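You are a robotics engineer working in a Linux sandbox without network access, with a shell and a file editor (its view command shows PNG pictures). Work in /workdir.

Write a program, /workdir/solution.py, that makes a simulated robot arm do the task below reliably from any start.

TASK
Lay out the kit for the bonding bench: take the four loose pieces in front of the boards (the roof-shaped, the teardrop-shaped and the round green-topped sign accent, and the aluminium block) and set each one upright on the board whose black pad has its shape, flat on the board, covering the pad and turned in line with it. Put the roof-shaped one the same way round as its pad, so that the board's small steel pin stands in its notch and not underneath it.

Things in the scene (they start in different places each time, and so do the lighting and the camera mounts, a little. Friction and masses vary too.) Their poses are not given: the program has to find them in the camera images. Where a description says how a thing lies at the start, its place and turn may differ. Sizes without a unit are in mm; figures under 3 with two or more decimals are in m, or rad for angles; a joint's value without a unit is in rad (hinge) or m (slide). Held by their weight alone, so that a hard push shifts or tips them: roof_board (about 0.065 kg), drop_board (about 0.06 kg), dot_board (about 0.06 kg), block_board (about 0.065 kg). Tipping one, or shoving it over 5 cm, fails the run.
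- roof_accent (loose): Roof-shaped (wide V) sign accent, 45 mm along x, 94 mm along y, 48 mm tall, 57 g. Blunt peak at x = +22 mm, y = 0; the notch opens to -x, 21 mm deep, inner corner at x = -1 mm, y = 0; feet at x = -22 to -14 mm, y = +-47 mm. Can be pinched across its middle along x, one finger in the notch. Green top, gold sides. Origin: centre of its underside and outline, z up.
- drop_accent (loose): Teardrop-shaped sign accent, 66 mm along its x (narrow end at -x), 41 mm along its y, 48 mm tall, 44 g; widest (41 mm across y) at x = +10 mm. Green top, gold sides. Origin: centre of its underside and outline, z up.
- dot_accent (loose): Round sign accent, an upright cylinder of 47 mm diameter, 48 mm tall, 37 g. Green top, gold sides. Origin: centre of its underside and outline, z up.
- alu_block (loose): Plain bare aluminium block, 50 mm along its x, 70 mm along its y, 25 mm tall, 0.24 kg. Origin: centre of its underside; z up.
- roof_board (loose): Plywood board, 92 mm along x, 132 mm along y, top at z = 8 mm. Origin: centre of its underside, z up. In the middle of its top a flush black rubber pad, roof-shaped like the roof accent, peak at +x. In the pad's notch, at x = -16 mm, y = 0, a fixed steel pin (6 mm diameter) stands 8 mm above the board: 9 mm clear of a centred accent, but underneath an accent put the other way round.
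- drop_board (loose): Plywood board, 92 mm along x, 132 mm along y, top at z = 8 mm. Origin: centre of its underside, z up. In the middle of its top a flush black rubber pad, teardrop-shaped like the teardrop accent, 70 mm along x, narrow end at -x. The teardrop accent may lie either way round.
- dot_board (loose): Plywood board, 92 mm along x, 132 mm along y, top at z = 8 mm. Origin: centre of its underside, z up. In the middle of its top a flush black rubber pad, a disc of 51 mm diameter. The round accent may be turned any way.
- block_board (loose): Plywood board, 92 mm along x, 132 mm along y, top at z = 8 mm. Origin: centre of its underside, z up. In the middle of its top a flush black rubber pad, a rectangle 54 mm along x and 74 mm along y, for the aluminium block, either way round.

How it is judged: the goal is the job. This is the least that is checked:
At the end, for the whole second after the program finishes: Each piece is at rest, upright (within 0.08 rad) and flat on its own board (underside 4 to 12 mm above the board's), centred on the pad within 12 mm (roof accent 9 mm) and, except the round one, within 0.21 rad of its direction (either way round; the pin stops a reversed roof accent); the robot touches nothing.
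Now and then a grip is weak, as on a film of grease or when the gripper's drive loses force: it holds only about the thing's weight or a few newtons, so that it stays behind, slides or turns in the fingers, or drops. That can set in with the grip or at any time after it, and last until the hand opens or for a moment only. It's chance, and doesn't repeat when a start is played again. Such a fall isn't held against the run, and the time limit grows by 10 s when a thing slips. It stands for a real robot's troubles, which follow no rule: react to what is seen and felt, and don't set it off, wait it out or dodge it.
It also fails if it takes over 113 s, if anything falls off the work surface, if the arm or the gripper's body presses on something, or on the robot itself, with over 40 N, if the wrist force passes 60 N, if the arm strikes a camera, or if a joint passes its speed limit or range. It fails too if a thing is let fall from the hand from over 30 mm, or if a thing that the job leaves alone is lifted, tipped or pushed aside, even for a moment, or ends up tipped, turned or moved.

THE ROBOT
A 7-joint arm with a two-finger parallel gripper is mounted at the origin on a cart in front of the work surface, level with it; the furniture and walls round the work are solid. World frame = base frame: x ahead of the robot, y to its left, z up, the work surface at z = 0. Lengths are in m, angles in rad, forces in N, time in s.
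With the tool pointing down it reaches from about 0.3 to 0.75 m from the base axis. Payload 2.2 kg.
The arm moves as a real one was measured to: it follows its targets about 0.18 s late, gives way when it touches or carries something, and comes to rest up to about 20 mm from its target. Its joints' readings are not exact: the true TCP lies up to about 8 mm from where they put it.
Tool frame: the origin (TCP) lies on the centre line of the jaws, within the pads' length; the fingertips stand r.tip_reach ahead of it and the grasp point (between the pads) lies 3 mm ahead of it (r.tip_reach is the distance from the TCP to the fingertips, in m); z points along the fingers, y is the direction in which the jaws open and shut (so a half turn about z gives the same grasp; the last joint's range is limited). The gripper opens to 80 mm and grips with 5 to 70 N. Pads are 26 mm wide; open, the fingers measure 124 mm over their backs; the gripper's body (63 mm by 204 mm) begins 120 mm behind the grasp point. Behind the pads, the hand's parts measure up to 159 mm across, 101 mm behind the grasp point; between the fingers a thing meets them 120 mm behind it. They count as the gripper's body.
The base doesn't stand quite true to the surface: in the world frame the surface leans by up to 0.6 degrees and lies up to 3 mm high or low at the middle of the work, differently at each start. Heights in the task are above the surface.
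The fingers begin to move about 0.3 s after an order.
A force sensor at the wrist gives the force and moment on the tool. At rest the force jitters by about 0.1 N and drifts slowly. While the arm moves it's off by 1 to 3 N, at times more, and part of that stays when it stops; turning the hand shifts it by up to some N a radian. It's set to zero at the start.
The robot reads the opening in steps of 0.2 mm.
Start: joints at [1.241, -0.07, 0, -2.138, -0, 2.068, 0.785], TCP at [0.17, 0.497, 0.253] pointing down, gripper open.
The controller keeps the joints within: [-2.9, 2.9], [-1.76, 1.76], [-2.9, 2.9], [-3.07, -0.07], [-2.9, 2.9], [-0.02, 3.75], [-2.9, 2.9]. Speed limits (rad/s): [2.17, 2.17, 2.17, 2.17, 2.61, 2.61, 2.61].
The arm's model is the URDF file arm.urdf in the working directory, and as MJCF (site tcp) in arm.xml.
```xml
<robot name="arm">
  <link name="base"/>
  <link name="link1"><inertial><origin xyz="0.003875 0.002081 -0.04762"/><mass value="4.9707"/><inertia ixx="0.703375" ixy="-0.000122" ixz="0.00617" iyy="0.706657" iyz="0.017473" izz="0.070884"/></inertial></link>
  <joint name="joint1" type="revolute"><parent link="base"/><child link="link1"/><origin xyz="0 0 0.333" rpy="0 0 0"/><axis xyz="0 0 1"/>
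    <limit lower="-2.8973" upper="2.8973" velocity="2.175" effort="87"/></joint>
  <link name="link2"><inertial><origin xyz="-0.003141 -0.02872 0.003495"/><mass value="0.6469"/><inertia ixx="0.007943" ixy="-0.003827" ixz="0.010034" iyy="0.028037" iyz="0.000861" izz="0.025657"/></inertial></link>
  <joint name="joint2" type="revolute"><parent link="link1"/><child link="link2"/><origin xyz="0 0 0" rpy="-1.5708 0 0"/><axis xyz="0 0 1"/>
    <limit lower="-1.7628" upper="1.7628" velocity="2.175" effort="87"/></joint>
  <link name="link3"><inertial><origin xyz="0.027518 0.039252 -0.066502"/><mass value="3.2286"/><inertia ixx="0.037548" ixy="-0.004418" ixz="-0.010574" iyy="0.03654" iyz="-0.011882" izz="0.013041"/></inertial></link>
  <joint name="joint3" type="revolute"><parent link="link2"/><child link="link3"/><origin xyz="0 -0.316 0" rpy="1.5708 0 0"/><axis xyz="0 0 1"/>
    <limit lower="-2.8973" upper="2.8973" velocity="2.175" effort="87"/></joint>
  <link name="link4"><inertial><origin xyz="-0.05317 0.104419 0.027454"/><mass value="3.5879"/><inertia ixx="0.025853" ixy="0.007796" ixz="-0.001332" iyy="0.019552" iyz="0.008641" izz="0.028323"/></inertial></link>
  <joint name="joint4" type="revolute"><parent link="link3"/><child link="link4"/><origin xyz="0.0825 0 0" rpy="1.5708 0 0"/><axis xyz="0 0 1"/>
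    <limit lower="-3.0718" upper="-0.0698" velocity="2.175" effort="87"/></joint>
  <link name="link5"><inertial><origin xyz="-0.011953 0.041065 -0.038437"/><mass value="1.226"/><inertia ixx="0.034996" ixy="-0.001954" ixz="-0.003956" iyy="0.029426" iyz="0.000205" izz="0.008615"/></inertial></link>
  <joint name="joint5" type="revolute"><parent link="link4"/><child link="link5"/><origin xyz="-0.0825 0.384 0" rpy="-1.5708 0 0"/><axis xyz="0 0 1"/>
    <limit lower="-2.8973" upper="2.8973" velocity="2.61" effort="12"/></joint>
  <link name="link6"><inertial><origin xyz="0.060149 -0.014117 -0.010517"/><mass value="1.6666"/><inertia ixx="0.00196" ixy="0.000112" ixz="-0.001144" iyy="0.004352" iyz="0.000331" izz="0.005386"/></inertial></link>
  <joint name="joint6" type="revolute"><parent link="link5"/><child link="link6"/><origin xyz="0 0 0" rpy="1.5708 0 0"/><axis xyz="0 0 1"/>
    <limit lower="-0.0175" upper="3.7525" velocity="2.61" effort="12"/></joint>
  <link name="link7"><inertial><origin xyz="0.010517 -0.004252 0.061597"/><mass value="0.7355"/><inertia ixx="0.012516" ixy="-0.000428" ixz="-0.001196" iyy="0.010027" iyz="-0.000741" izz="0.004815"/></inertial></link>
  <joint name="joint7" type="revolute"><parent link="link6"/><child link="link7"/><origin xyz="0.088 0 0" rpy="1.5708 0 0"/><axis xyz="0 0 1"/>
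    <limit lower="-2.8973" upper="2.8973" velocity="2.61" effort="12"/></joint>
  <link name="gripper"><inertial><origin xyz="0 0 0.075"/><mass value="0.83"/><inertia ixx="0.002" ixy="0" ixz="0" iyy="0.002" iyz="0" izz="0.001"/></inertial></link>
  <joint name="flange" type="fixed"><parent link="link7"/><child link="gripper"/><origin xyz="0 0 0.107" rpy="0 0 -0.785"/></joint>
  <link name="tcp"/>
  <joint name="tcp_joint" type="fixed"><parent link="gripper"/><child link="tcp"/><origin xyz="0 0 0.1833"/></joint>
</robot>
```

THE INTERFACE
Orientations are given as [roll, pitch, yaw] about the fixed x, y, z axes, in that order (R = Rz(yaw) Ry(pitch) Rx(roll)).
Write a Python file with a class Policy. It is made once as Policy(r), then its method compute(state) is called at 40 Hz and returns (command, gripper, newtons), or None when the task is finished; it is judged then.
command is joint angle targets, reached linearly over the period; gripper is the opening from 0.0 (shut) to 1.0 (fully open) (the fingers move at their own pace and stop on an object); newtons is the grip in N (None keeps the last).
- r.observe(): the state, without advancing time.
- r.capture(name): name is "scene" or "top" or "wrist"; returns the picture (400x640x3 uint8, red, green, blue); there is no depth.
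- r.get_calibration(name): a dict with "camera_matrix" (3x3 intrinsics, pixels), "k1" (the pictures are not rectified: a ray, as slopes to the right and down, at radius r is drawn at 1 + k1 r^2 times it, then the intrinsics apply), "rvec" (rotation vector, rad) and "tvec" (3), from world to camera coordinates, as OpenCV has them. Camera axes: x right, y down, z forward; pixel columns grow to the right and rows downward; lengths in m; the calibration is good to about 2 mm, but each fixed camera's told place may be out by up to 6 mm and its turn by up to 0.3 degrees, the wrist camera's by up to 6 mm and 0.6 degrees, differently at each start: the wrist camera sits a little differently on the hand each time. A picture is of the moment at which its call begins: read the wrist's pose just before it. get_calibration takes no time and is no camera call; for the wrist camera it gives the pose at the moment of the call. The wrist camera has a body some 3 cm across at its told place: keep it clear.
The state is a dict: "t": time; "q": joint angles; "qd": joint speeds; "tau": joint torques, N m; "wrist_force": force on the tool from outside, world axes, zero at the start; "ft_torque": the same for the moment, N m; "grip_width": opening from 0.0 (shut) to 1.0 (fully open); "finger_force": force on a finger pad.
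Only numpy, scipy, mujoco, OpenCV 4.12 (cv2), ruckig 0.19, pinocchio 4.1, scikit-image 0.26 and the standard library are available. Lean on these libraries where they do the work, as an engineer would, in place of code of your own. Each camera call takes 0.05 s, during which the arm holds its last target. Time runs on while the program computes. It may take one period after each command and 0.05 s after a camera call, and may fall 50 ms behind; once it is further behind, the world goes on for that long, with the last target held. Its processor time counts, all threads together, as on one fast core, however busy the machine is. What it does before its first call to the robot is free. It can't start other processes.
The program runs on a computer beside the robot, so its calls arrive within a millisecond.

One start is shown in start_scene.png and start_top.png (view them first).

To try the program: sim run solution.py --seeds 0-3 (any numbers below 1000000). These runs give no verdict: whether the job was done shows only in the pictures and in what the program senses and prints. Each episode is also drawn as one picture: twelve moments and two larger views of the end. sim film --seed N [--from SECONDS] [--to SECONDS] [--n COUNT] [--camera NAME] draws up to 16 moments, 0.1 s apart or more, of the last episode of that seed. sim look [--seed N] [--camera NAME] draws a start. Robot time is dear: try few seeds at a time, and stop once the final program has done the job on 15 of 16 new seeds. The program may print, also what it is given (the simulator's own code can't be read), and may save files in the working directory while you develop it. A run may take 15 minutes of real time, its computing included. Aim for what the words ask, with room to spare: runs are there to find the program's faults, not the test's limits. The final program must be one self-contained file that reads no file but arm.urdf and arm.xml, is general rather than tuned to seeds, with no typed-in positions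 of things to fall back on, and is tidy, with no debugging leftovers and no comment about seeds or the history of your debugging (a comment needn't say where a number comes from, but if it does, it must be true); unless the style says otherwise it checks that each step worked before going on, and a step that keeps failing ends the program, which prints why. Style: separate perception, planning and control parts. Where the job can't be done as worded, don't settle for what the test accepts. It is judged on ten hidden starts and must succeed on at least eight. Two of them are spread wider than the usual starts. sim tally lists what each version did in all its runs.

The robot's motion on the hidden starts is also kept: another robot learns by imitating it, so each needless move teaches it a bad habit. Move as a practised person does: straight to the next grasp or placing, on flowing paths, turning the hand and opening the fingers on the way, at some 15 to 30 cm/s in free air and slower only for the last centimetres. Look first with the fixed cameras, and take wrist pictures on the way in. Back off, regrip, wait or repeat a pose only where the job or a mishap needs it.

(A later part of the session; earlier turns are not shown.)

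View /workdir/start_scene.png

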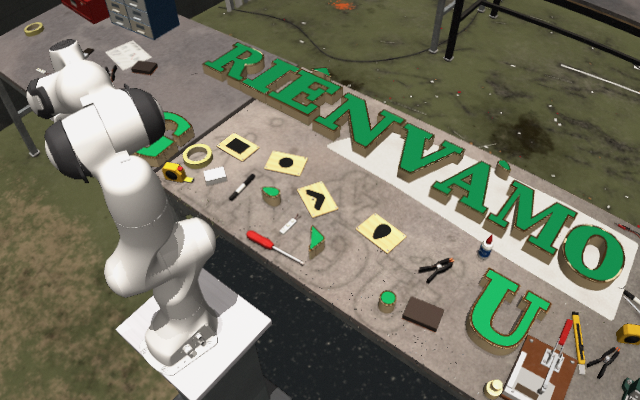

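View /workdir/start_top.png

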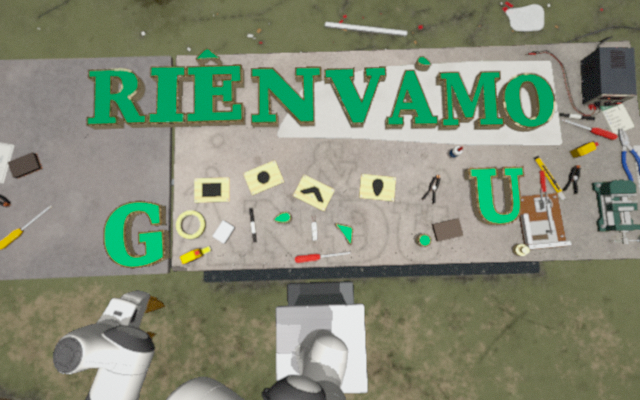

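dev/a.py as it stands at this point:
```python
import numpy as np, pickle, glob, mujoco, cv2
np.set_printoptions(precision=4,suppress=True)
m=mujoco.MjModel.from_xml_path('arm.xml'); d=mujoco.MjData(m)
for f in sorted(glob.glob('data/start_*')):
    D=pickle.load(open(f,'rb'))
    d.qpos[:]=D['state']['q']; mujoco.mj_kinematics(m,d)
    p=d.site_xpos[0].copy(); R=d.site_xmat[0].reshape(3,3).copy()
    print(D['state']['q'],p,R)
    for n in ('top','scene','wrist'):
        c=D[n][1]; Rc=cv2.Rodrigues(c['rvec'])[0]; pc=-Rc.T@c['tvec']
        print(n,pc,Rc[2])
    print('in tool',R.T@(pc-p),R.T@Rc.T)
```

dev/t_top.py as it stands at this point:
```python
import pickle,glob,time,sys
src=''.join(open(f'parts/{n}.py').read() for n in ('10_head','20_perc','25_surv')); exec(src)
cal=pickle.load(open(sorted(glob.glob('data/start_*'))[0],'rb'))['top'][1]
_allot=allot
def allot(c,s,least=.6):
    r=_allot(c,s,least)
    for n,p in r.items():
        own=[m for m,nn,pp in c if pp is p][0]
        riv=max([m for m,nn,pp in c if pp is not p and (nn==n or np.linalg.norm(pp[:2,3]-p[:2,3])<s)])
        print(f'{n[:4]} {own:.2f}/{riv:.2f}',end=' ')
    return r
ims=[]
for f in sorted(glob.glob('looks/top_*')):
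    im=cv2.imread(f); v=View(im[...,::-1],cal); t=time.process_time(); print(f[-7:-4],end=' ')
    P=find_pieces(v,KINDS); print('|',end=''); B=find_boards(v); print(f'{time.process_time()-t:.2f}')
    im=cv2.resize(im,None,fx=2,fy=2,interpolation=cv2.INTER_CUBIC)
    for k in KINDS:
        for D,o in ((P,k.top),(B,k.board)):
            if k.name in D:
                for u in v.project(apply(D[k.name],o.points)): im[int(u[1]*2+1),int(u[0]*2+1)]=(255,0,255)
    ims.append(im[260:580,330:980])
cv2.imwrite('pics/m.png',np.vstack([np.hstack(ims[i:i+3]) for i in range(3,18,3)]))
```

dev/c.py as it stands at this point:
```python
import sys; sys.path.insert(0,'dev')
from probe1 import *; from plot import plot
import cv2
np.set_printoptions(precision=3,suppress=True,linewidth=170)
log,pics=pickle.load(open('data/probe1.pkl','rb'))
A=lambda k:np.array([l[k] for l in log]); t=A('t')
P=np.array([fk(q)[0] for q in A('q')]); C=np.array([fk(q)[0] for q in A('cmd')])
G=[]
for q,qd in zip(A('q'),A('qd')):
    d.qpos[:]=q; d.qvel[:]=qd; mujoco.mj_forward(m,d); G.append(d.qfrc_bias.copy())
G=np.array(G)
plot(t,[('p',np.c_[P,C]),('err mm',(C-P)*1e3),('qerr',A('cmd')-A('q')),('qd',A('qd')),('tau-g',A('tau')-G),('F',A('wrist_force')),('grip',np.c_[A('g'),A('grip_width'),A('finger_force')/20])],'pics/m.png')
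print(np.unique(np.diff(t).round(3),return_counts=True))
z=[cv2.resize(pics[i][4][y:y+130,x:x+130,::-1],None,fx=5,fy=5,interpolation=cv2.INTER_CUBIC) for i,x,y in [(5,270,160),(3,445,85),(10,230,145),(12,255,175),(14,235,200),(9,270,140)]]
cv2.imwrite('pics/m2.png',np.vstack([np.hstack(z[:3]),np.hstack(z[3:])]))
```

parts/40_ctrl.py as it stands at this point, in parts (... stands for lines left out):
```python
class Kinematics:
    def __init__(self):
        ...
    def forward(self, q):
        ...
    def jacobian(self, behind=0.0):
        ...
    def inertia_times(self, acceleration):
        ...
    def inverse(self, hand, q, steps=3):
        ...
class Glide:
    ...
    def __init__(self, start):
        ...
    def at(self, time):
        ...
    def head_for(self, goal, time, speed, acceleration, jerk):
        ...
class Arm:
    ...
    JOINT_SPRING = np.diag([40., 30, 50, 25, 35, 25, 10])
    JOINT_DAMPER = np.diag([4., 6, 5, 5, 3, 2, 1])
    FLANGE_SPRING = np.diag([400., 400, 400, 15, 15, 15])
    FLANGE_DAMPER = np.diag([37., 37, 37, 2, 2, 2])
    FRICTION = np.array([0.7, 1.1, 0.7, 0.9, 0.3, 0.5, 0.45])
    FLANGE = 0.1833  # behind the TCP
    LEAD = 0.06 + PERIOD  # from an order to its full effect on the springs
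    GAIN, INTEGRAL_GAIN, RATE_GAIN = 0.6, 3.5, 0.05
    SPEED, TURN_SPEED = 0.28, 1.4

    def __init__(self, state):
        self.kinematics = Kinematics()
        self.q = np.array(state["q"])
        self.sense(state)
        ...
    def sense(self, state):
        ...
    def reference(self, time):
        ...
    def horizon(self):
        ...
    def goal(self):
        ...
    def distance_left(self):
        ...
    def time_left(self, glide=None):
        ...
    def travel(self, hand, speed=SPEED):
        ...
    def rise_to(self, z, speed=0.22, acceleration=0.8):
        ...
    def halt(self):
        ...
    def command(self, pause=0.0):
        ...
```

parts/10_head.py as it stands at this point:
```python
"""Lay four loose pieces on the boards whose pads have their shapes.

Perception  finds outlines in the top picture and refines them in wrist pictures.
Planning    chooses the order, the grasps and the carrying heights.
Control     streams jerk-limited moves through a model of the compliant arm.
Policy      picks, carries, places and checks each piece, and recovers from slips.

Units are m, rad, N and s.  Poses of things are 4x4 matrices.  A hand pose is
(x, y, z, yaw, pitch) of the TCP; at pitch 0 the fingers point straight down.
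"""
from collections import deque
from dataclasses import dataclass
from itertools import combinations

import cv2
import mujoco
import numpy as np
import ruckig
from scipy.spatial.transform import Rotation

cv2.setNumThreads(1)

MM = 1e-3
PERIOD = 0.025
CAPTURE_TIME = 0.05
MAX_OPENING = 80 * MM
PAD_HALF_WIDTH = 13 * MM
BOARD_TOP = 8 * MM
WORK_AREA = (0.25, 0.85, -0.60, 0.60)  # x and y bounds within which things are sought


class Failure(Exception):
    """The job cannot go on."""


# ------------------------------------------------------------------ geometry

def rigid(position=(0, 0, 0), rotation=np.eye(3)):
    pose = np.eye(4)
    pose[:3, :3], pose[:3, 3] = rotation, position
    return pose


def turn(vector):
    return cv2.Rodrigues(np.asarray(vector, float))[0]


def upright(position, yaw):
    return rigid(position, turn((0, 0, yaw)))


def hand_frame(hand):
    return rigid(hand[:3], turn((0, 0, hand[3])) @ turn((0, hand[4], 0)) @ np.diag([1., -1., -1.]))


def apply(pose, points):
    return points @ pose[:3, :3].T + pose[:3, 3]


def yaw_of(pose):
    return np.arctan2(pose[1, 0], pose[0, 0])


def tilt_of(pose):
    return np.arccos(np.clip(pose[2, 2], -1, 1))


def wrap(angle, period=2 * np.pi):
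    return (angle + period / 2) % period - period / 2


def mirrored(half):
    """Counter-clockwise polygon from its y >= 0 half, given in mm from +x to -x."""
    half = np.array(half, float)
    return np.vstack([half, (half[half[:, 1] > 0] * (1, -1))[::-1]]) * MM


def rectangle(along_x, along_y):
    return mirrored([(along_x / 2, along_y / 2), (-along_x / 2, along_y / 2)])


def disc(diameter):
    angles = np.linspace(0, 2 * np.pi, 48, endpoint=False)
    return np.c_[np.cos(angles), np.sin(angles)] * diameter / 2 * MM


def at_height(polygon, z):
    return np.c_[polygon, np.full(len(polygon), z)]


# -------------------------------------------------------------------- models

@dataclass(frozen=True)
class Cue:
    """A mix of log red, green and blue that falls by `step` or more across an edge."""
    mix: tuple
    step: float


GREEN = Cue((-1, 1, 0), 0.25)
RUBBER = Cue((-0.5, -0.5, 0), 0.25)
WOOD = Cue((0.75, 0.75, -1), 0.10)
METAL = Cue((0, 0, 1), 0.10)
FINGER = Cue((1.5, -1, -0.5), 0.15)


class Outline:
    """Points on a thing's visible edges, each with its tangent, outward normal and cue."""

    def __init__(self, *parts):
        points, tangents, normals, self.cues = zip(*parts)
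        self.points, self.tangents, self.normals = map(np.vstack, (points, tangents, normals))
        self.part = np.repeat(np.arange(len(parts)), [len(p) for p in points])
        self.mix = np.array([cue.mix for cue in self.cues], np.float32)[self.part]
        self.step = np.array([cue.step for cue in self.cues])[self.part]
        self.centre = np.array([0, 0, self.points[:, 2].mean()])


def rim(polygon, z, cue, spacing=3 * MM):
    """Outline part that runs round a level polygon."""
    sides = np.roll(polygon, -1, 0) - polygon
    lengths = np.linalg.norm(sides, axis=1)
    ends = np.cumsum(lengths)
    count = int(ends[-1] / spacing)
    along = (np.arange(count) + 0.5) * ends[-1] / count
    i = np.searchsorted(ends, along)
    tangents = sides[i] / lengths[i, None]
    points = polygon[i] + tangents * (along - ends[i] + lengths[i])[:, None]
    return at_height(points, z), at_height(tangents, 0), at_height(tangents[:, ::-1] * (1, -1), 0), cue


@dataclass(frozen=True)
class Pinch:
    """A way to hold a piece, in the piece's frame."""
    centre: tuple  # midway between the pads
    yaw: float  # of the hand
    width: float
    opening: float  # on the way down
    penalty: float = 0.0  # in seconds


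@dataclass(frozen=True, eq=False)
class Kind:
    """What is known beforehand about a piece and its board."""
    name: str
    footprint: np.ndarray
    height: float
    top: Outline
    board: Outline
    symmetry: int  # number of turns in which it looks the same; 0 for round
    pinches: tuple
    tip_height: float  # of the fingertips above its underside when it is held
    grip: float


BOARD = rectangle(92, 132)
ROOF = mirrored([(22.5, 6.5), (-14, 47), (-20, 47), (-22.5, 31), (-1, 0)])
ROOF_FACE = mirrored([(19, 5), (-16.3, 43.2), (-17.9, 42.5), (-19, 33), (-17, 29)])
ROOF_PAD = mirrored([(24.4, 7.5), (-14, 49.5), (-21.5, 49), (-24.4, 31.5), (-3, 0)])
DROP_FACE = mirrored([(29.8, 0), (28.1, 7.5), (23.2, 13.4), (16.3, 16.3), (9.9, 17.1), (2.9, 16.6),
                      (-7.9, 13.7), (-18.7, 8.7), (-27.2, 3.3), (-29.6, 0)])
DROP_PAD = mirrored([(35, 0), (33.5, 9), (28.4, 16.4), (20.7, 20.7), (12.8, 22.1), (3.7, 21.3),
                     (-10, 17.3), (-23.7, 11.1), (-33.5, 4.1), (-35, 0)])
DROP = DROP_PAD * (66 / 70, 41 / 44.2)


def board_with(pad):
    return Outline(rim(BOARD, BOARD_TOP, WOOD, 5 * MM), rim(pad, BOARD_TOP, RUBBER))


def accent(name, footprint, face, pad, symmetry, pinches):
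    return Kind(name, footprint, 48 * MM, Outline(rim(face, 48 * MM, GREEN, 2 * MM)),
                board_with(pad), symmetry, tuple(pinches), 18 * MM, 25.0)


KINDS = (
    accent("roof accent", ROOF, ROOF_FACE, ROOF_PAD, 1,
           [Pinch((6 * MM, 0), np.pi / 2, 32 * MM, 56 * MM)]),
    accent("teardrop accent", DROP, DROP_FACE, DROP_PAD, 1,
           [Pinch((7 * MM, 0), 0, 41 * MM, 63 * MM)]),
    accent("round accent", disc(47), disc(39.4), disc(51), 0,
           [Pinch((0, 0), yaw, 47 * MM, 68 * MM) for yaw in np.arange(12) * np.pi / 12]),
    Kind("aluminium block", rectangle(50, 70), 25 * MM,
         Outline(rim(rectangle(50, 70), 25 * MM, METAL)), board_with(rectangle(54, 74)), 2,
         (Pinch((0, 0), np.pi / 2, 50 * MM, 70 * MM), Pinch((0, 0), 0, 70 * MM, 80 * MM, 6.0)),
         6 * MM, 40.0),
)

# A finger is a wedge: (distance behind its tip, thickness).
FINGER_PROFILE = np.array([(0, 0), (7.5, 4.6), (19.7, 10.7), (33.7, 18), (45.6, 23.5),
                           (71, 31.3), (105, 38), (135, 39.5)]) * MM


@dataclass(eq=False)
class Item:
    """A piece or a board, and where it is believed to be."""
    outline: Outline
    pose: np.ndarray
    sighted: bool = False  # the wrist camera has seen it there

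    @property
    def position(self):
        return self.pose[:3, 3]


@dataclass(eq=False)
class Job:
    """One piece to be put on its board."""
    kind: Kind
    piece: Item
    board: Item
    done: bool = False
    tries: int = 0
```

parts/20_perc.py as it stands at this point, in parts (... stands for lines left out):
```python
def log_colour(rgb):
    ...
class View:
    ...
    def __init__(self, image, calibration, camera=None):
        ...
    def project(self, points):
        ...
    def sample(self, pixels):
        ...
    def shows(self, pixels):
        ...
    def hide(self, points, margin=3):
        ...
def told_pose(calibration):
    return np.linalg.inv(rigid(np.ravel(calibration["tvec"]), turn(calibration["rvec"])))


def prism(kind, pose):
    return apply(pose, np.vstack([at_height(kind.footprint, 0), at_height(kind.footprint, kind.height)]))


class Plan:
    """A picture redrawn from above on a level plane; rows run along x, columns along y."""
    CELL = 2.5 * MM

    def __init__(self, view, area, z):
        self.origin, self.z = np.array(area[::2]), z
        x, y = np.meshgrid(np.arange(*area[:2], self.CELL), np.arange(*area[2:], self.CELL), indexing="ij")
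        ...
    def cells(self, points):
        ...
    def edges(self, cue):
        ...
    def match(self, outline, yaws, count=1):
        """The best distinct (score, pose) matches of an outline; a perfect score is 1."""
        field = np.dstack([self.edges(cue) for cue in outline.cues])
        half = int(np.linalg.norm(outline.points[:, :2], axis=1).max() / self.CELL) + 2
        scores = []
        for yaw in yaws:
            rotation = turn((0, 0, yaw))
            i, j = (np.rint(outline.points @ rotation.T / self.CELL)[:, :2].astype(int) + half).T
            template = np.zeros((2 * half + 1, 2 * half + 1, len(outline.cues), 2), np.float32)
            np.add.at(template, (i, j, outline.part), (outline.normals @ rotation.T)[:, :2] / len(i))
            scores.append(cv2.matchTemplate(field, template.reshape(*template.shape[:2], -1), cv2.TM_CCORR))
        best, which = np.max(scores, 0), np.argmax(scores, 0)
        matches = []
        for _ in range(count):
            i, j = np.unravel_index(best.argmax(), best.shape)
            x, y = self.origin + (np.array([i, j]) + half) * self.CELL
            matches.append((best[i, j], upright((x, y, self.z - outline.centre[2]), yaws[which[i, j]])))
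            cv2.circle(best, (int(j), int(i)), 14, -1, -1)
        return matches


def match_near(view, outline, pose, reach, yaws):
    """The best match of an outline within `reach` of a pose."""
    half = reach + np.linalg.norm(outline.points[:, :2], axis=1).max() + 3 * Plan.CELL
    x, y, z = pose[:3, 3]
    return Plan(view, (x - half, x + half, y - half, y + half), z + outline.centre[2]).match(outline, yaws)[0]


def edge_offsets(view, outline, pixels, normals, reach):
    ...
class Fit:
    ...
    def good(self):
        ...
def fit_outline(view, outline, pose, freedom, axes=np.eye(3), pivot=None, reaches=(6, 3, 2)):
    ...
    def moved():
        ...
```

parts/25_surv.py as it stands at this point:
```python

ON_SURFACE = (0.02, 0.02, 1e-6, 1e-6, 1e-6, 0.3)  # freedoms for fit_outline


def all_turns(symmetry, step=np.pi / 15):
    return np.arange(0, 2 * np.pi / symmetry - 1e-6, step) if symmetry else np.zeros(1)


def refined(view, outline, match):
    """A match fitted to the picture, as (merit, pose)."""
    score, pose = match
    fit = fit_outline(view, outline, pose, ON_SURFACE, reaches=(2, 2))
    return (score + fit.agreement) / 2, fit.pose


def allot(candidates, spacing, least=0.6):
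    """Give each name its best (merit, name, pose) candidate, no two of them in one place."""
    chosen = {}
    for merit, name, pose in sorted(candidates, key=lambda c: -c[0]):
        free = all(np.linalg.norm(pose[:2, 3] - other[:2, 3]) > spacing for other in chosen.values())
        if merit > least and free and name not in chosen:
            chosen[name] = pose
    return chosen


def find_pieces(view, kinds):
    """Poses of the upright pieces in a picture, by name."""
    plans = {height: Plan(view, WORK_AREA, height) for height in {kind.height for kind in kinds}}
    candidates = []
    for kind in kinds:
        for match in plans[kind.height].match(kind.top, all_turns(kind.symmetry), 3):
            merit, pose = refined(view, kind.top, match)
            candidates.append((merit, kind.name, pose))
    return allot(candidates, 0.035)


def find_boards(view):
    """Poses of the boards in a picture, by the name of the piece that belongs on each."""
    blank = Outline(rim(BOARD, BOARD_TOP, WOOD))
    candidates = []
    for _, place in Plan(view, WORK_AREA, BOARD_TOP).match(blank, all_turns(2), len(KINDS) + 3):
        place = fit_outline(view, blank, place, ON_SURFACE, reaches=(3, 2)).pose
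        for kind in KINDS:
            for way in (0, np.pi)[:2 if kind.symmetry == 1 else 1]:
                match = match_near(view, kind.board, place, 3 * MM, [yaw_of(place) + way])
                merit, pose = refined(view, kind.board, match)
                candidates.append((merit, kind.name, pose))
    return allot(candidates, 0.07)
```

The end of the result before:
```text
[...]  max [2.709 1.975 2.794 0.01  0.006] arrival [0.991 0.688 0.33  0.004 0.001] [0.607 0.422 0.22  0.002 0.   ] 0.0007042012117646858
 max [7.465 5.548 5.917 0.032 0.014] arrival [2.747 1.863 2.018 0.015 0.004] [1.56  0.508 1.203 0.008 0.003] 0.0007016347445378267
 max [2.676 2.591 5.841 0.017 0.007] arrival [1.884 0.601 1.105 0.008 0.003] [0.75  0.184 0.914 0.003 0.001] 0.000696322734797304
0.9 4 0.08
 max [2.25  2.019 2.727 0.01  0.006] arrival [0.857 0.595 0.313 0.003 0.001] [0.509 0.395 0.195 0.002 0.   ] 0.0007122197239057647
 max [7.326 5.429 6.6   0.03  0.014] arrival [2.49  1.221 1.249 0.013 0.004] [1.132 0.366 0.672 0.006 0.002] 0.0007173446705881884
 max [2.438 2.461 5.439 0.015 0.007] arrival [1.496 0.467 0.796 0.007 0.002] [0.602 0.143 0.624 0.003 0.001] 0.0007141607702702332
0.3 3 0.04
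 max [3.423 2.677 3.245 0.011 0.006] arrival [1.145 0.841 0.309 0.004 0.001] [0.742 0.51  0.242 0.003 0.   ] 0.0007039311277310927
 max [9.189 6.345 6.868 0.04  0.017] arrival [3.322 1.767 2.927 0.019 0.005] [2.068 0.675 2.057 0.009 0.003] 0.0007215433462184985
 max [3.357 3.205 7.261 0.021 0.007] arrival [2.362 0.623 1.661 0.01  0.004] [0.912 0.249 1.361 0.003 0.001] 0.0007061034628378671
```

```bash
cd /workdir; sed -i 's/RATE_GAIN = 0.6, 3.5, 0.05/RATE_GAIN = 0.7, 3.5, 0.06/' parts/40_ctrl.py; cat > dev/i.py <<'E'
import pickle
exec(''.join(open(f'parts/{n}.py').read() for n in ('10_head','20_perc','25_surv')))
log,pics=pickle.load(open('data/probe1.pkl','rb'))
V=View(pics[2][4],pics[2][3]); T=View(pics[1][4],pics[1][3]); out=[]
# scene picture with vertical rulers (10 mm ticks) standing at things located in the top picture
im=cv2.resize(pics[2][4][100:360,140:520,::-1],None,fx=5,fy=5,interpolation=cv2.INTER_CUBIC)
for (u,v) in [(153,269),(125,280),(805,52),(137,97),(425,302),(735,265),(313,268),(762,135)]:
    d=T.camera[:3,:3]@np.linalg.solve(T.matrix,[u/2.4+130,v/2.4+120,1]); c=T.camera[:3,3]
    for z in np.arange(0,.161,.01):
        p=(V.project(c+d*(z-c[2])/d[2])-[140,100])*5+2; cv2.circle(im,tuple(map(int,p)),3 if round(z*100)%5==0 else 1,(255,0,255),-1)
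cv2.imwrite('pics/m.png',im)
E
python3 dev/i.py
```

View /workdir/pics/m.png

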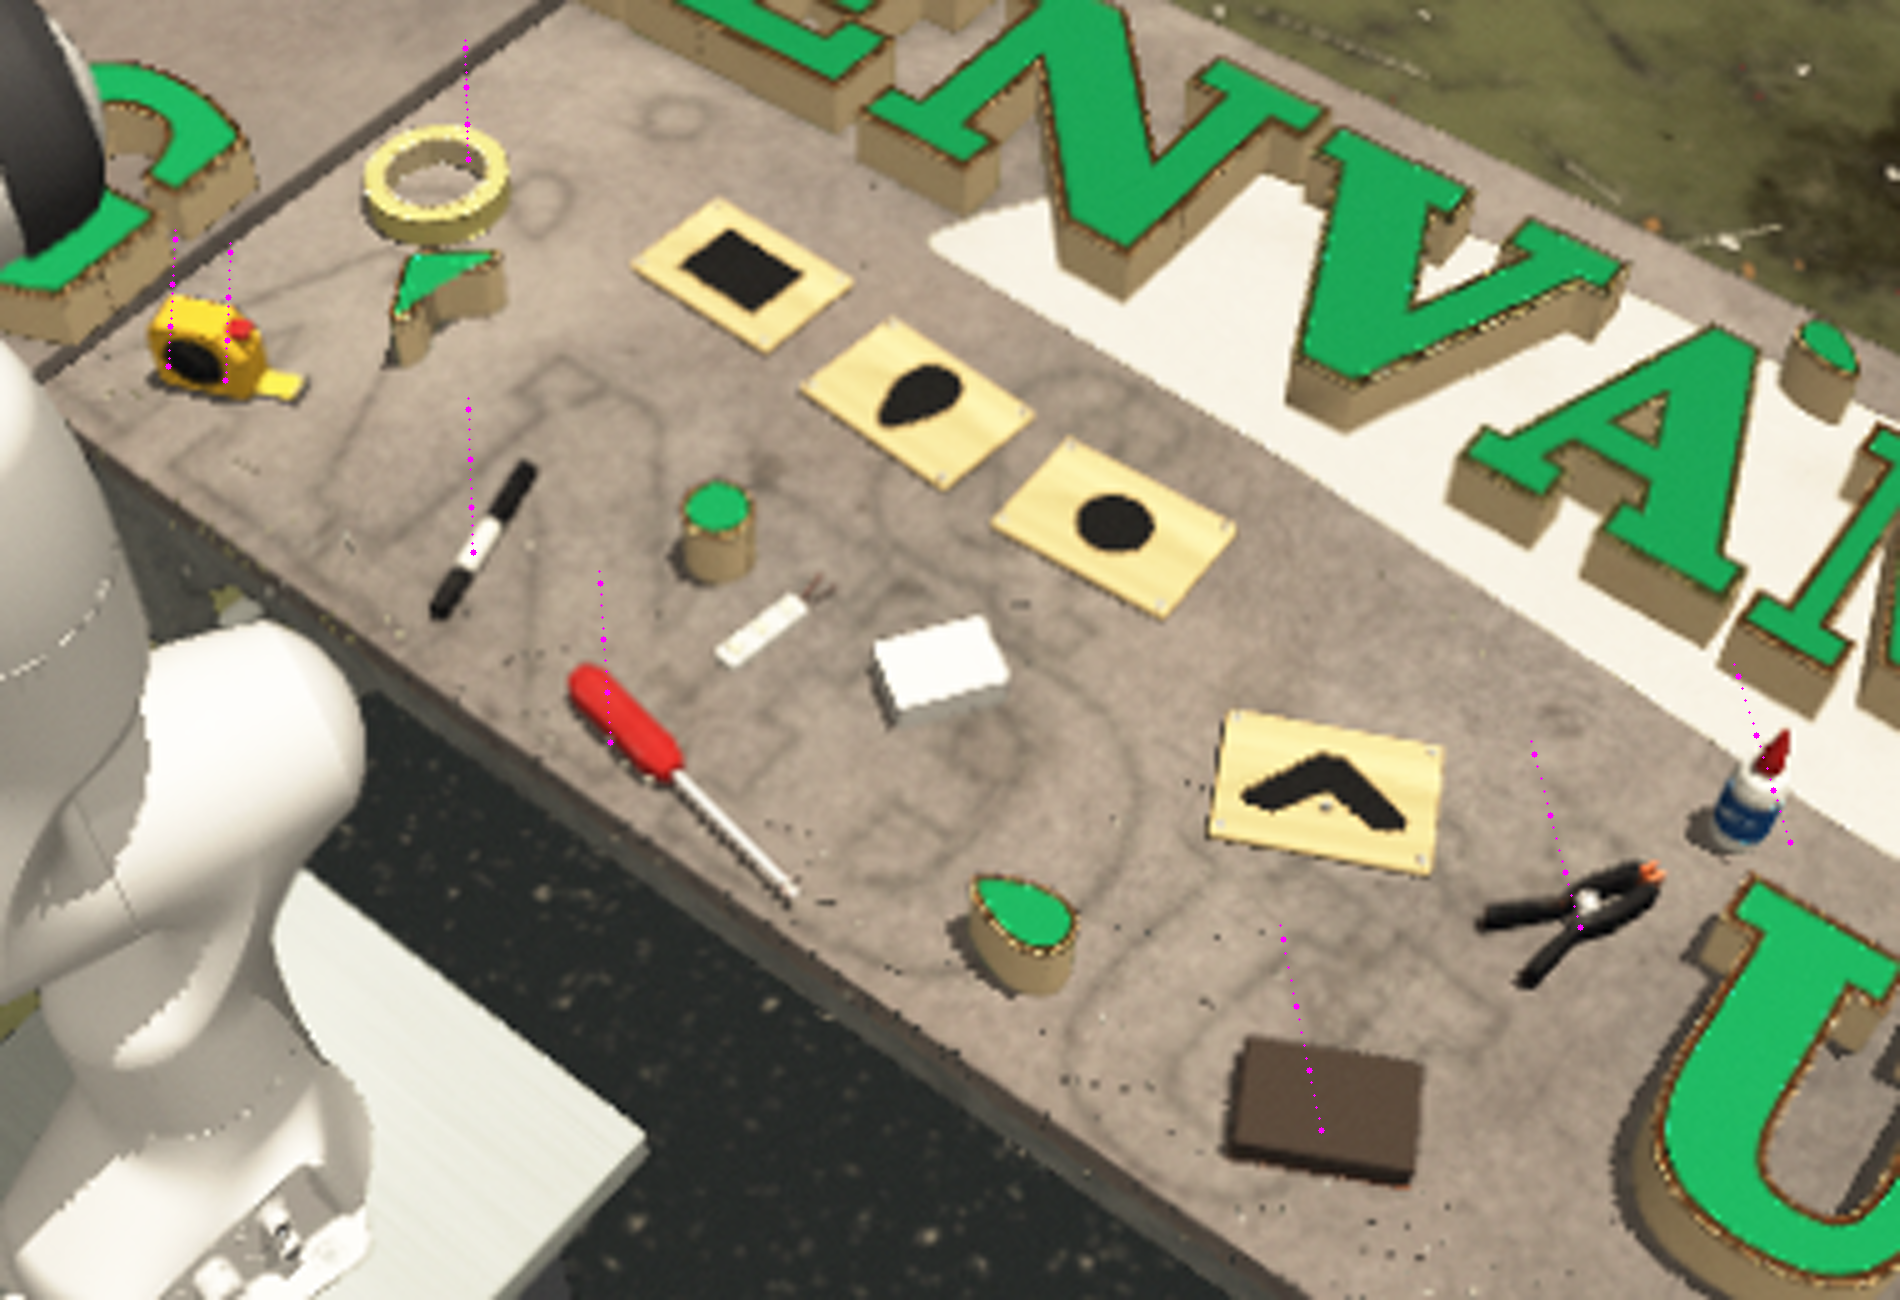

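```bash
cd /workdir; python3 - <<'E'
s=open('parts/10_head.py').read()
s=s.replace("from itertools import combinations","from itertools import combinations, product")
s=s.replace('''    opening: float  # on the way down
    penalty: float = 0.0  # in seconds
''','''    gap: float = 11 * MM  # between the piece and each finger on the way down
    penalty: float = 0.0  # for being less sure than the best way, in seconds

    @property
    def opening(self):
        return min(self.width + 2 * self.gap, MAX_OPENING)
''')
s=s.replace("from dataclasses import dataclass","from dataclasses import dataclass, replace")
a=s.index('def accent('); b=s.index('# A finger is a wedge')
s=s[:a]+'''def also_snug(*pinches):
    """The pinches, and each again with the fingers less wide apart, for tight places."""
    return pinches + tuple(replace(p, gap=p.gap - 5 * MM, penalty=p.penalty + 1) for p in pinches)


def accent(name, footprint, face, pad, symmetry, pinches):
    return Kind(name, footprint, 48 * MM, Outline(rim(face, 48 * MM, GREEN, 2 * MM)),
                board_with(pad), symmetry, also_snug(*pinches), 18 * MM, 25.0)


KINDS = (
    accent("roof accent", ROOF, ROOF_FACE, ROOF_PAD, 1, [Pinch((6 * MM, 0), np.pi / 2, 32 * MM, 12 * MM)]),
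    accent("teardrop accent", DROP, DROP_FACE, DROP_PAD, 1, [Pinch((7 * MM, 0), 0, 41 * MM)]),
    accent("round accent", disc(47), disc(39.4), disc(51), 0,
           [Pinch((0, 0), yaw, 47 * MM) for yaw in np.arange(12) * np.pi / 12]),
    Kind("aluminium block", rectangle(50, 70), 25 * MM,
         Outline(rim(rectangle(50, 70), 25 * MM, METAL)), board_with(rectangle(54, 74)), 2,
         also_snug(*(Pinch((0, y * MM), np.pi / 2, 50 * MM, penalty=abs(y) / 6) for y in (0, -12, 12)))
         + (Pinch((0, 0), 0, 70 * MM, 5 * MM, 4.0),), 6 * MM, 40.0),
)

'''+s[b:]
s=s.replace('''# A finger is a wedge: (distance behind its tip, thickness).
FINGER_PROFILE = np.array([(0, 0), (7.5, 4.6), (19.7, 10.7), (33.7, 18), (45.6, 23.5),
                           (71, 31.3), (105, 38), (135, 39.5)]) * MM
''','''
def finger_thickness(behind_tip):
    return np.interp(behind_tip / MM, (0, 7.5, 19.7, 33.7, 45.6, 71, 105, 135),
                     (0, 4.6, 10.7, 18, 23.5, 31.3, 38, 39.5)) * MM
''')
open('parts/10_head.py','w').write(s)
s=open('parts/20_perc.py').read()
s=s.replace('''    CELL = 2.5 * MM

    def __init__(self, view, area, z):
        self.origin, self.z = np.array(area[::2]), z
''','''
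    def __init__(self, view, area, z, cell):
        self.origin, self.z, self.cell = np.array(area[::2]), z, cell
''').replace('self.CELL','self.cell').replace('3 * Plan.CELL','8 * MM')
s=s.replace("    return Plan(view, (x - half, x + half, y - half, y + half), z + outline.centre[2]).match(outline, yaws)[0]","    plan = Plan(view, (x - half, x + half, y - half, y + half), z + outline.centre[2], 2.5 * MM)\n    return plan.match(outline, yaws)[0]")
s=s.replace("cv2.circle(best, (int(j), int(i)), 14, -1, -1)","cv2.circle(best, (int(j), int(i)), int(35 * MM / self.cell), -1, -1)")
s=s.replace("class Plan:","class Overhead:").replace("Plan(view","Overhead(view")
open('parts/20_perc.py','w').write(s)
E
cat > parts/25_surv.py <<'E'

# Freedoms for fit_outline.
ON_SURFACE = (0.02, 0.02, 1e-6, 1e-6, 1e-6, 0.3)
STANDING = (0.02, 0.02, 3 * MM, 1e-6, 1e-6, 0.3)
IN_HAND = (0.015, 0.005, 0.01, 1e-6, 0.15, 0.2)
MOUNT = (3.5 * MM,) * 3 + (0.006,) * 3


def all_turns(symmetry, step=np.pi / 12):
    return np.arange(0, 2 * np.pi / symmetry - 1e-6, step) if symmetry else np.zeros(1)


def refined(view, outline, match):
    """A match fitted to the picture, as (merit, pose)."""
    score, pose = match
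    fit = fit_outline(view, outline, pose, ON_SURFACE, reaches=(2, 2))
    return (score + fit.agreement) / 2, fit.pose


def allot(candidates, spacing, what):
    """The best set of poses, one from each kind's (merit, pose) candidates, no two in one place."""
    def apart(choice):
        return all(np.linalg.norm(a[:2, 3] - b[:2, 3]) > spacing for (_, a), (_, b) in combinations(choice, 2))

    shortlists = [sorted(c, key=lambda c: -c[0])[:4] for c in candidates]
    for choice in sorted(product(*shortlists), key=lambda choice: -sum(merit for merit, _ in choice)):
        if apart(choice) and min(merit for merit, _ in choice) > 0.6:
            return [pose for _, pose in choice]
    raise Failure(f"the top camera does not show all the {what}")


def find_pieces(view):
    plans = {height: Overhead(view, WORK_AREA, height, 4 * MM) for height in {kind.height for kind in KINDS}}
    candidates = [[refined(view, kind.top, match)
                   for match in plans[kind.height].match(kind.top, all_turns(kind.symmetry), 3)]
                  for kind in KINDS]
    return allot(candidates, 0.04, "pieces")


def find_boards(view):
    """Find plywood rectangles, then try each pad on each of them."""
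    blank = Outline(rim(BOARD, BOARD_TOP, WOOD))
    places = [fit_outline(view, blank, pose, ON_SURFACE, reaches=(3, 2)).pose for _, pose in
              Overhead(view, WORK_AREA, BOARD_TOP, 4 * MM).match(blank, all_turns(2), len(KINDS) + 2)]
    candidates = [[refined(view, kind.board, match_near(view, kind.board, place, 3 * MM,
                                                        yaw_of(place) + np.array([0, np.pi])))
                   for place in places] for kind in KINDS]
    return allot(candidates, 0.07, "boards")


def find_clutter(view, jobs):
    """Points (x, y, assumed height) on the tools that lie about.

    They differ from the bench in hue, or are much lighter or darker than a shadow would be.
    Only the yellow tape measure and the blue-labelled glue bottle stand tall.
    """
    plan = Overhead(view, WORK_AREA, 10 * MM, 4 * MM)
    height, width = plan.shown.shape
    bench = np.median(plan.colour[height // 5:-height // 5, width // 5:-width // 5], (0, 1))
    red, green, blue = np.moveaxis(plan.colour - bench, -1, 0)
    lightness, hue = (red + green + blue) / 3, np.hypot(red - green, green - blue)
    tool = np.uint8((hue > 0.12) | (lightness > 0.22) | (lightness < -0.85))
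    tool = cv2.morphologyEx(tool, cv2.MORPH_OPEN, np.ones((2, 2)), anchor=(0, 0))
    tall = cv2.dilate(np.uint8((green - blue > 0.9) | (blue - red > 0.6)), np.ones((7, 7)))
    cells = np.argwhere(tool)
    points = np.c_[plan.origin + cells * plan.cell, np.full(len(cells), plan.z)]
    for job in jobs:
        view.hide(prism(job.kind, job.piece.pose), 2)
        view.hide(apply(job.board.pose, at_height(BOARD, BOARD_TOP / 2)), 2)
    unexplained = view.shows(view.project(points))
    points[:, 2] = np.where(tall[tuple(cells.T)], TALL_TOOL, FLAT_TOOL)
    return points[unexplained]


def survey(robot):
    """The jobs and the clutter, from one picture of the top camera."""
    view = View(robot.capture("top"), robot.get_calibration("top"))
    jobs = [Job(kind, Item(kind.top, piece), Item(kind.board, board))
            for kind, piece, board in zip(KINDS, find_pieces(view), find_boards(view))]
    return jobs, find_clutter(view, jobs)


class WristEye:
    """The wrist camera.  Where it really sits is learnt from the fingers in its pictures."""

    def __init__(self, robot, tcp):
        self.robot, self.tip = robot, robot.tip_reach
        self.told = np.linalg.inv(tcp) @ told_pose(robot.get_calibration("wrist"))
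        self.finger_error = np.eye(4)  # where the told pose of the camera makes the fingers appear
        self.calibrations = 0

    def capture(self, tcp, width, empty):
        view = View(self.robot.capture("wrist"), self.robot.get_calibration("wrist"), self.told)
        if empty and self.calibrations < 3:
            self.calibrate(view, width)
        view.camera = tcp @ np.linalg.inv(self.finger_error) @ self.told
        behind = np.array([0, 0.045, 0.075, 0.125])
        for side in (-1, 1):
            view.hide(apply(tcp, np.array(
                [(x, side * (width / 2 + out), self.tip - b) for b in behind
                 for x in (-PAD_HALF_WIDTH, PAD_HALF_WIDTH) for out in (0, finger_thickness(b))])))
        return view

    def calibrate(self, view, width):
        """Fit the tip, the inner edge and the back of each finger."""
        across, back = np.linspace(-10, 10, 12) * MM, np.linspace(4, 44, 20) * MM
        parts = []
        for side in (-1, 1):
            y = side * width / 2
            for points, normal in (([(x, y, self.tip) for x in across], (0, -side, 0)),
                                   ([(-PAD_HALF_WIDTH, y, self.tip - 1.5 * b) for b in back], (0, -side, 0)),
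                                   ([(PAD_HALF_WIDTH, y + side * finger_thickness(b), self.tip - b)
                                     for b in back], (1, 0, 0))):
                points = np.array(points)
                parts.append((points, np.gradient(points, axis=0), np.tile(normal, (len(points), 1)), FINGER))
        fit = fit_outline(view, Outline(*parts), self.finger_error, MOUNT, pivot=self.told[:3, 3],
                          reaches=(3, 2) if self.calibrations else (16, 10, 5, 3, 2))
        if fit.good:
            self.finger_error = fit.pose
            self.calibrations += 1


def sight(view, item):
    """Update a standing item from a wrist picture; say whether it was there."""
    if view.shows(view.project(apply(item.pose, item.outline.points))).mean() < 0.3:
        return False
    fit = fit_outline(view, item.outline, item.pose, STANDING) if item.sighted else None
    if fit is None or not fit.good:
        _, start = match_near(view, item.outline, item.pose, 25 * MM, yaw_of(item.pose) + np.linspace(-0.24, 0.24, 5))
        fit = fit_outline(view, item.outline, start, STANDING)
    if fit.good:
        item.pose, item.sighted = fit.pose, True
    return fit.good


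def sight_held(view, kind, tcp, held):
    """The pose in the hand of a piece that was last at `held`, or None if it is not there."""
    fit = fit_outline(view, kind.top, tcp @ held, IN_HAND, tcp[:3, :3], reaches=(10, 6, 3, 2))
    return np.linalg.inv(tcp) @ fit.pose if fit.good else None

E
sed -i 's/^WORK_AREA = /FLAT_TOOL, TALL_TOOL = 30 * MM, 80 * MM  # heights allowed for the tools on the bench\nWORK_AREA = /' parts/10_head.py
cat > parts/30_plan.py <<'E'

# ------------------------------------------------------------------ planning

YAW_RANGE = (-1.95, 3.5)  # of the hand, from the bearing of the TCP; set by the last joint


@dataclass
class Move:
    """How one piece is taken to its board."""
    job: Job
    pinch: Pinch
    pick: np.ndarray  # hand poses
    place: np.ndarray


def within_turn(hand):
    return YAW_RANGE[0] < hand[3] - np.arctan2(hand[1], hand[0]) < YAW_RANGE[1]


def travel_time(start, end):
    way = np.abs(end - start)
    turning = way[..., 3] / Arm.TURN_SPEED
    return np.maximum(np.hypot(way[..., 0], way[..., 1]) / Arm.SPEED, turning) + 0.25 * turning


def seat(job):
    """The pose of a piece that stands on its pad."""
    return job.board.pose @ rigid((0, 0, BOARD_TOP))


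class Planner:
    def __init__(self, jobs, clutter, tip):
        self.jobs, self.clutter, self.tip = jobs, clutter, tip

    # Obstacles are points (x, y, height).

    def fixtures(self):
        boards = [apply(upright((*job.board.position[:2], 0), yaw_of(job.board.pose)), job.kind.board.points)
                  for job in self.jobs]
        return np.vstack([self.clutter, *boards])

    @staticmethod
    def piece_points(job, placed):
        pose = job.board.pose if placed else job.piece.pose
        points = rim(job.kind.footprint, job.kind.height + BOARD_TOP * placed, None, 5 * MM)[0]
        return apply(upright((*pose[:2, 3], 0), yaw_of(pose)), points)

    def tallest(self, start, end, radius, ignored=None):
        """The height of the tallest obstacle within `radius` of a straight way."""
        points = np.vstack([self.fixtures(), *(self.piece_points(job, job.done)
                                               for job in self.jobs if job is not ignored)])
        way, offsets = end[:2] - start[:2], points[:, :2] - start[:2]
        along = np.clip(offsets @ way / max(way @ way, 1e-9), 0, 1)
        near = np.linalg.norm(offsets - along[:, None] * way, axis=1) < radius
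        return points[near, 2].max(initial=0.0)

    @staticmethod
    def clearance(points, hand, opening, tip_height):
        """The least level distance from the open fingers to obstacles that reach up to them."""
        points = points[points[:, 2] > tip_height - 4 * MM]
        x, y = np.abs((points[:, :2] - hand[:2]) @ turn((0, 0, hand[3]))[:2, :2]).T
        beside, behind = x - PAD_HALF_WIDTH, y - opening / 2 - finger_thickness(points[:, 2] - tip_height)
        outside = np.hypot(np.maximum(beside, 0), np.maximum(behind, 0))
        return np.where(outside > 0, outside, np.maximum(beside, behind)).min(initial=1.0)

    def crowding(self, points, hand, pinch, tip_height):
        """A penalty in seconds for fingers that come close to obstacles."""
        return (max(10 * MM - self.clearance(points, hand, pinch.opening, tip_height), 0) / (3 * MM)) ** 2

    def pinch_pose(self, kind, pinch, pose, near_yaw):
        """The hand pose, turned about `near_yaw`, that pinches a piece standing at `pose`."""
        yaw = near_yaw + (wrap(yaw_of(pose) + pinch.yaw - near_yaw, np.pi) if kind.symmetry else 0)
        return np.r_[apply(pose, np.array([*pinch.centre, kind.tip_height + self.tip])), yaw, 0.0]

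    @staticmethod
    def place_pose(job, held, near_yaw):
        """The hand pose, turned about `near_yaw`, that sets a piece held at `held` on its pad."""
        up = held[:3, 2]
        pitch = np.arctan2(-up[0], -up[2])
        yaw = near_yaw
        if job.kind.symmetry:
            facing = yaw_of(hand_frame((0, 0, 0, yaw, pitch)) @ held)
            yaw += wrap(yaw_of(job.board.pose) - facing, 2 * np.pi / job.kind.symmetry)
        offset = (hand_frame((0, 0, 0, yaw, pitch)) @ held)[:3, 3]
        return np.r_[seat(job)[:3, 3] - offset, yaw, pitch]

    def moves(self, job):
        """Every way to move a piece that the last joint allows."""
        kind = job.kind
        for pinch in kind.pinches:
            for half_turns in range(-2, 3):
                yaw = wrap(yaw_of(job.piece.pose) + pinch.yaw, np.pi) + half_turns * np.pi
                pick = self.pinch_pose(kind, pinch, job.piece.pose, yaw)
                if not within_turn(pick):
                    continue
                held = np.linalg.inv(hand_frame(pick)) @ job.piece.pose
                step = 2 * np.pi / kind.symmetry if kind.symmetry else np.pi / 4
                for extra in (-step, 0, step):
                    place = self.place_pose(job, held, yaw + extra)
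                    if within_turn(place):
                        yield Move(job, pinch, pick, place)

    def costed_moves(self, job):
        """The moves, their own costs, and for each other piece their costs (before, after) it is placed."""
        moves = list(self.moves(job))
        if not moves:
            raise Failure(f"the hand cannot turn the {job.kind.name} on to its pad")

        def crowdings(points):
            total = np.zeros(len(moves))
            for end, lift, item in (("pick", 0, job.piece), ("place", BOARD_TOP, job.board)):
                near = points[np.linalg.norm(points[:, :2] - item.position[:2], axis=1) < 0.1]
                if len(near):
                    total += [self.crowding(near, getattr(move, end), move.pinch, job.kind.tip_height + lift)
                              for move in moves]
            return total

        own = crowdings(self.fixtures()) + [travel_time(m.pick, m.place) + m.pinch.penalty for m in moves]
        others = {other: [crowdings(self.piece_points(other, placed)) for placed in (False, True)]
                  for other in self.jobs if other is not job}
        return moves, own, others

    def next_move(self, hand):
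        """The first move of the quickest uncrowded way to do all the open jobs."""
        options = {job: self.costed_moves(job) for job in self.jobs if not job.done}
        picks = {job: np.array([m.pick for m in moves]) for job, (moves, _, _) in options.items()}
        places = {job: np.array([m.place for m in moves]) for job, (moves, _, _) in options.items()}

        @cache
        def to_finish(job, left):
            """The cost of each move of `job` together with the best way to do the jobs `left` after it."""
            _, own, others = options[job]
            cost = own + sum(costs[other not in left] for other, costs in others.items())
            if left:
                cost = cost + np.min([(travel_time(places[job][:, None], picks[after][None])
                                       + to_finish(after, left - {after})).min(1) for after in left], 0)
            return cost

        totals = {job: travel_time(hand, picks[job]) + to_finish(job, frozenset(options) - {job})
                  for job in options}
        first = min(totals, key=lambda job: totals[job].min())
        return options[first][0][totals[first].argmin()]

E
sed -i 's/^from itertools/from functools import cache\nfrom itertools/' parts/10_head.py
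cat > dev/t_top.py <<'E'
import pickle,glob,time,sys
src=''.join(open(f'parts/{n}.py').read() for n in ('10_head','20_perc','25_surv','30_plan','40_ctrl')); exec(src)
cal=pickle.load(open(sorted(glob.glob('data/start_*'))[0],'rb'))['top'][1]
class R:
    def capture(s,n): return im[...,::-1]
    def get_calibration(s,n): return cal
ims=[]
for f in sorted(glob.glob('looks/top_*'))+[f'pics/look_{i}.png' for i in range(1,9)]:
    im=cv2.imread(f); v=View(im[...,::-1],cal); t=time.process_time(); print(f[-7:-4],end=' ')
    jobs,cl=survey(R()); t1=time.process_time(); P=Planner(jobs,cl,.022); hand=np.array([.17,.497,.25,1.24,0])
    im=cv2.resize(im,None,fx=2,fy=2,interpolation=cv2.INTER_CUBIC); px=lambda p:np.int32(v.project(p)*2+1)
    for p in cl: cv2.circle(im,tuple(map(int,px(np.r_[p[:2],.01]))),0 if p[2]<.05 else 1,(255,0,255) if p[2]<.05 else (255,0,0),-1)
    for k in range(4):
        m=P.next_move(hand); j=m.job
        if k==0: print(f'{t1-t:.2f} {time.process_time()-t1:.2f}',end=' ')
        pts=np.vstack([P.fixtures()]+[P.piece_points(o,o.done) for o in jobs if o is not j])
        print(f'{j.kind.name[:4]} p{m.pinch.penalty:.0f} c{P.clearance(pts,m.pick,m.pinch.opening,j.kind.tip_height)*1e3:3.0f},{P.clearance(pts,m.place,m.pinch.opening,j.kind.tip_height+.008)*1e3:3.0f} h{P.tallest(m.pick,m.place,.055,j)*1e3:2.0f}|',end=' ')
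        for h in (m.pick,m.place):
            for sd in (-1,1):
                o=m.pinch.opening/2; cv2.polylines(im,[px(apply(hand_frame(h),np.array([(x,sd*y,.02) for x,y in ((-.013,o),(.013,o),(.013,o+.012),(-.013,o+.012))])))],True,(0,0,255))
        cv2.putText(im,str(k),tuple(map(int,px(m.pick[:3]))),0,.4,(0,0,0)); hand=m.place; j.done=True
    print(); ims.append(cv2.putText(im[260:580,330:980].copy(),f[-7:-4],(5,15),0,.5,(0,0,0)))
for n in range(3): cv2.imwrite(f'pics/m{n}.png',np.vstack([np.hstack(ims[i:i+3]) for i in range(n*15,n*15+15,3)]))
E
OMP_NUM_THREADS=1 python3 dev/t_top.py
```

View /workdir/pics/m0.png

```text
100 0.55 0.19 tear p1 c 11, 80 h30| roun p0 c169,116 h 8| roof p0 c 67, 68 h30| alum p0 c 67, 55 h 8| 
101 0.55 0.23 roof p0 c 26, 67 h30| alum p0 c 31, 40 h 8| roun p0 c106, 94 h30| tear p0 c 41, 72 h 8| 
102 0.55 0.20 tear p0 c 45, 99 h48| roof p0 c 87, 38 h 8| roun p0 c 16, 97 h80| alum p0 c122, 63 h80| 
103 0.55 0.16 alum p0 c 20, 44 h48| roof p0 c 65, 86 h30| roun p0 c 66, 83 h56| tear p0 c134, 80 h 8| 
104 0.54 0.20 tear p0 c 18, 97 h30| alum p0 c 57, 91 h48| roun p0 c 71, 99 h48| roof p0 c119,123 h 8| 
105 0.53 0.22 tear p0 c 35, 60 h48| roof p0 c 23,108 h25| roun p0 c 34, 92 h30| alum p0 c 73, 69 h 8| 
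106 0.54 0.22 tear p0 c 85, 94 h 8| alum p0 c 29, 58 h30| roof p0 c 62,104 h48| roun p0 c 59, 94 h56| 
107 0.53 0.16 roof p0 c 26, 78 h 8| roun p0 c 35,124 h 8| alum p0 c 37, 53 h56| tear p0 c -5, 64 h80| 
108 0.52 0.21 tear p0 c 13, 69 h48| roof p0 c 34,101 h 8| alum p0 c 44, 85 h48| roun p0 c 60, 45 h 8| 
109 0.54 0.22 alum p0 c 31, 51 h 8| roun p0 c 88, 85 h 8| tear p0 c 46, 84 h48| roof p0 c 66,148 h 8| 
110 0.55 0.24 alum p0 c 29, 51 h30| roof p0 c118, 96 h48| roun p0 c 54,116 h56| tear p0 c  6, 56 h80| 
111 0.55 0.21 roof p0 c 24, 83 h 8| alum p0 c 42,101 h48| roun p0 c 83, 99 h48| tear p0 c 63, 59 h56| 
112 0.53 0.22 roof p0 c 28, 70 h48| alum p0 c 64, 62 h48| roun p0 c 60, 46 h56| tear p0 c 41, 75 h56| 
113 0.53 0.19 alum p0 c  9, 65 h 8| roof p0 c 62, 84 h 8| roun p0 c 55, 71 h48| tear p0 c 61, 68 h30| 
114 0.54 0.15 roof p0 c 20,125 h48| tear p0 c 84, 98 h 8| alum p0 c 55, 45 h48| roun p0 c 36, 76 h 8| 
115 0.53 0.14 alum p0 c 36, 52 h48| roof p0 c 56, 74 h33| roun p0 c 46, 72 h30| tear p0 c 53,113 h 8| 
116 0.54 0.14 alum p0 c 70, 64 h48| roun p0 c 49,106 h48| tear p0 c 87, 70 h56| roof p0 c 62,125 h 8| 
117 0.58 0.23 roun p0 c 57, 84 h 8| tear p0 c102, 85 h 8| alum p0 c 30, 73 h 8| roof p0 c 48,118 h 8| 
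118 0.57 0.24 tear p0 c 28, 84 h 8| alum p0 c107, 50 h30| roof p0 c 16, 84 h48| roun p0 c 52, 48 h33| 
119 0.56 0.23 alum p0 c 48, 77 h 8| roof p0 c 39, 20 h30| roun p0 c 57,112 h 8| tear p0 c 19, 79 h80| 
120 0.56 0.16 alum p0 c 44, 85 h 8| roof p0 c 60, 81 h 8| tear p0 c109,155 h 8| roun p0 c 20, 91 h 8| 
121 0.55 0.23 alum p0 c 42, 69 h48| roun p0 c 67, 40 h 8| roof p0 c104, 52 h48| tear p0 c 38, 59 h 8| 
122 0.57 0.18 tear p0 c  4, 33 h80| roun p0 c151,119 h 8| alum p0 c 51, 36 h30| roof p0 c 80, 64 h30| 
123 0.55 0.22 roun p0 c 31, 21 h30| alum p0 c 44, 20 h48| roof p0 c 49, 85 h 8| tear p0 c 52, 92 h 8| 
124 0.58 0.23 tear p0 c 39, 47 h 8| roun p0 c 50,114 h48| alum p0 c 94, 38 h 8| roof p0 c 27, 39 h 8| 
125 0.57 0.16 roof p0 c 72, 91 h48| alum p0 c 35, 47 h56| roun p0 c146, 96 h 8| tear p0 c 30, 80 h 8| 
126 0.57 0.22 roun p0 c 51, 46 h48| roof p0 c 37, 79 h 8| tear p0 c 67,108 h 8| alum p0 c 61, 33 h56| 
127 0.57 0.20 roof p0 c 38, 85 h 8| alum p0 c 59, 75 h48| roun p0 c 74, 96 h48| tear p0 c 39, 37 h 8| 
128 0.56 0.23 roof p0 c 66, 64 h 8| tear p0 c 63,106 h 8| roun p0 c 39, 80 h30| alum p0 c 38,114 h 8| 
129 0.56 0.22 roun p0 c 21,114 h48| alum p0 c 54, 58 h48| roof p0 c 26,151 h 8| tear p0 c 45, 77 h56| 
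130 0.55 0.23 tear p0 c 64,111 h48| alum p0 c 62, 41 h48| roun p0 c 38, 89 h30| roof p0 c 24, 75 h33| 
131 0.56 0.24 roof p0 c 47, 45 h 8| roun p0 c 35, 78 h30| tear p0 c 46, 58 h 8| alum p0 c 76, 56 h30| 
132 0.57 0.24 roof p0 c 53, 73 h48| tear p0 c 70, 40 h56| roun p0 c 20,106 h56| alum p0 c 12,108 h56| 
133 
Traceback (most recent call last):
  File "/workdir/dev/t_top.py", line 14, in <module>
    m=P.next_move(hand); j=m.job
  File "<string>", line 648, in next_move
  File "<string>", line 630, in costed_moves
Failure: the hand cannot turn the teardrop accent on to its pad
```

```text
The path /workdir/pics/m0.png does not exist. Please provide a valid path.
```

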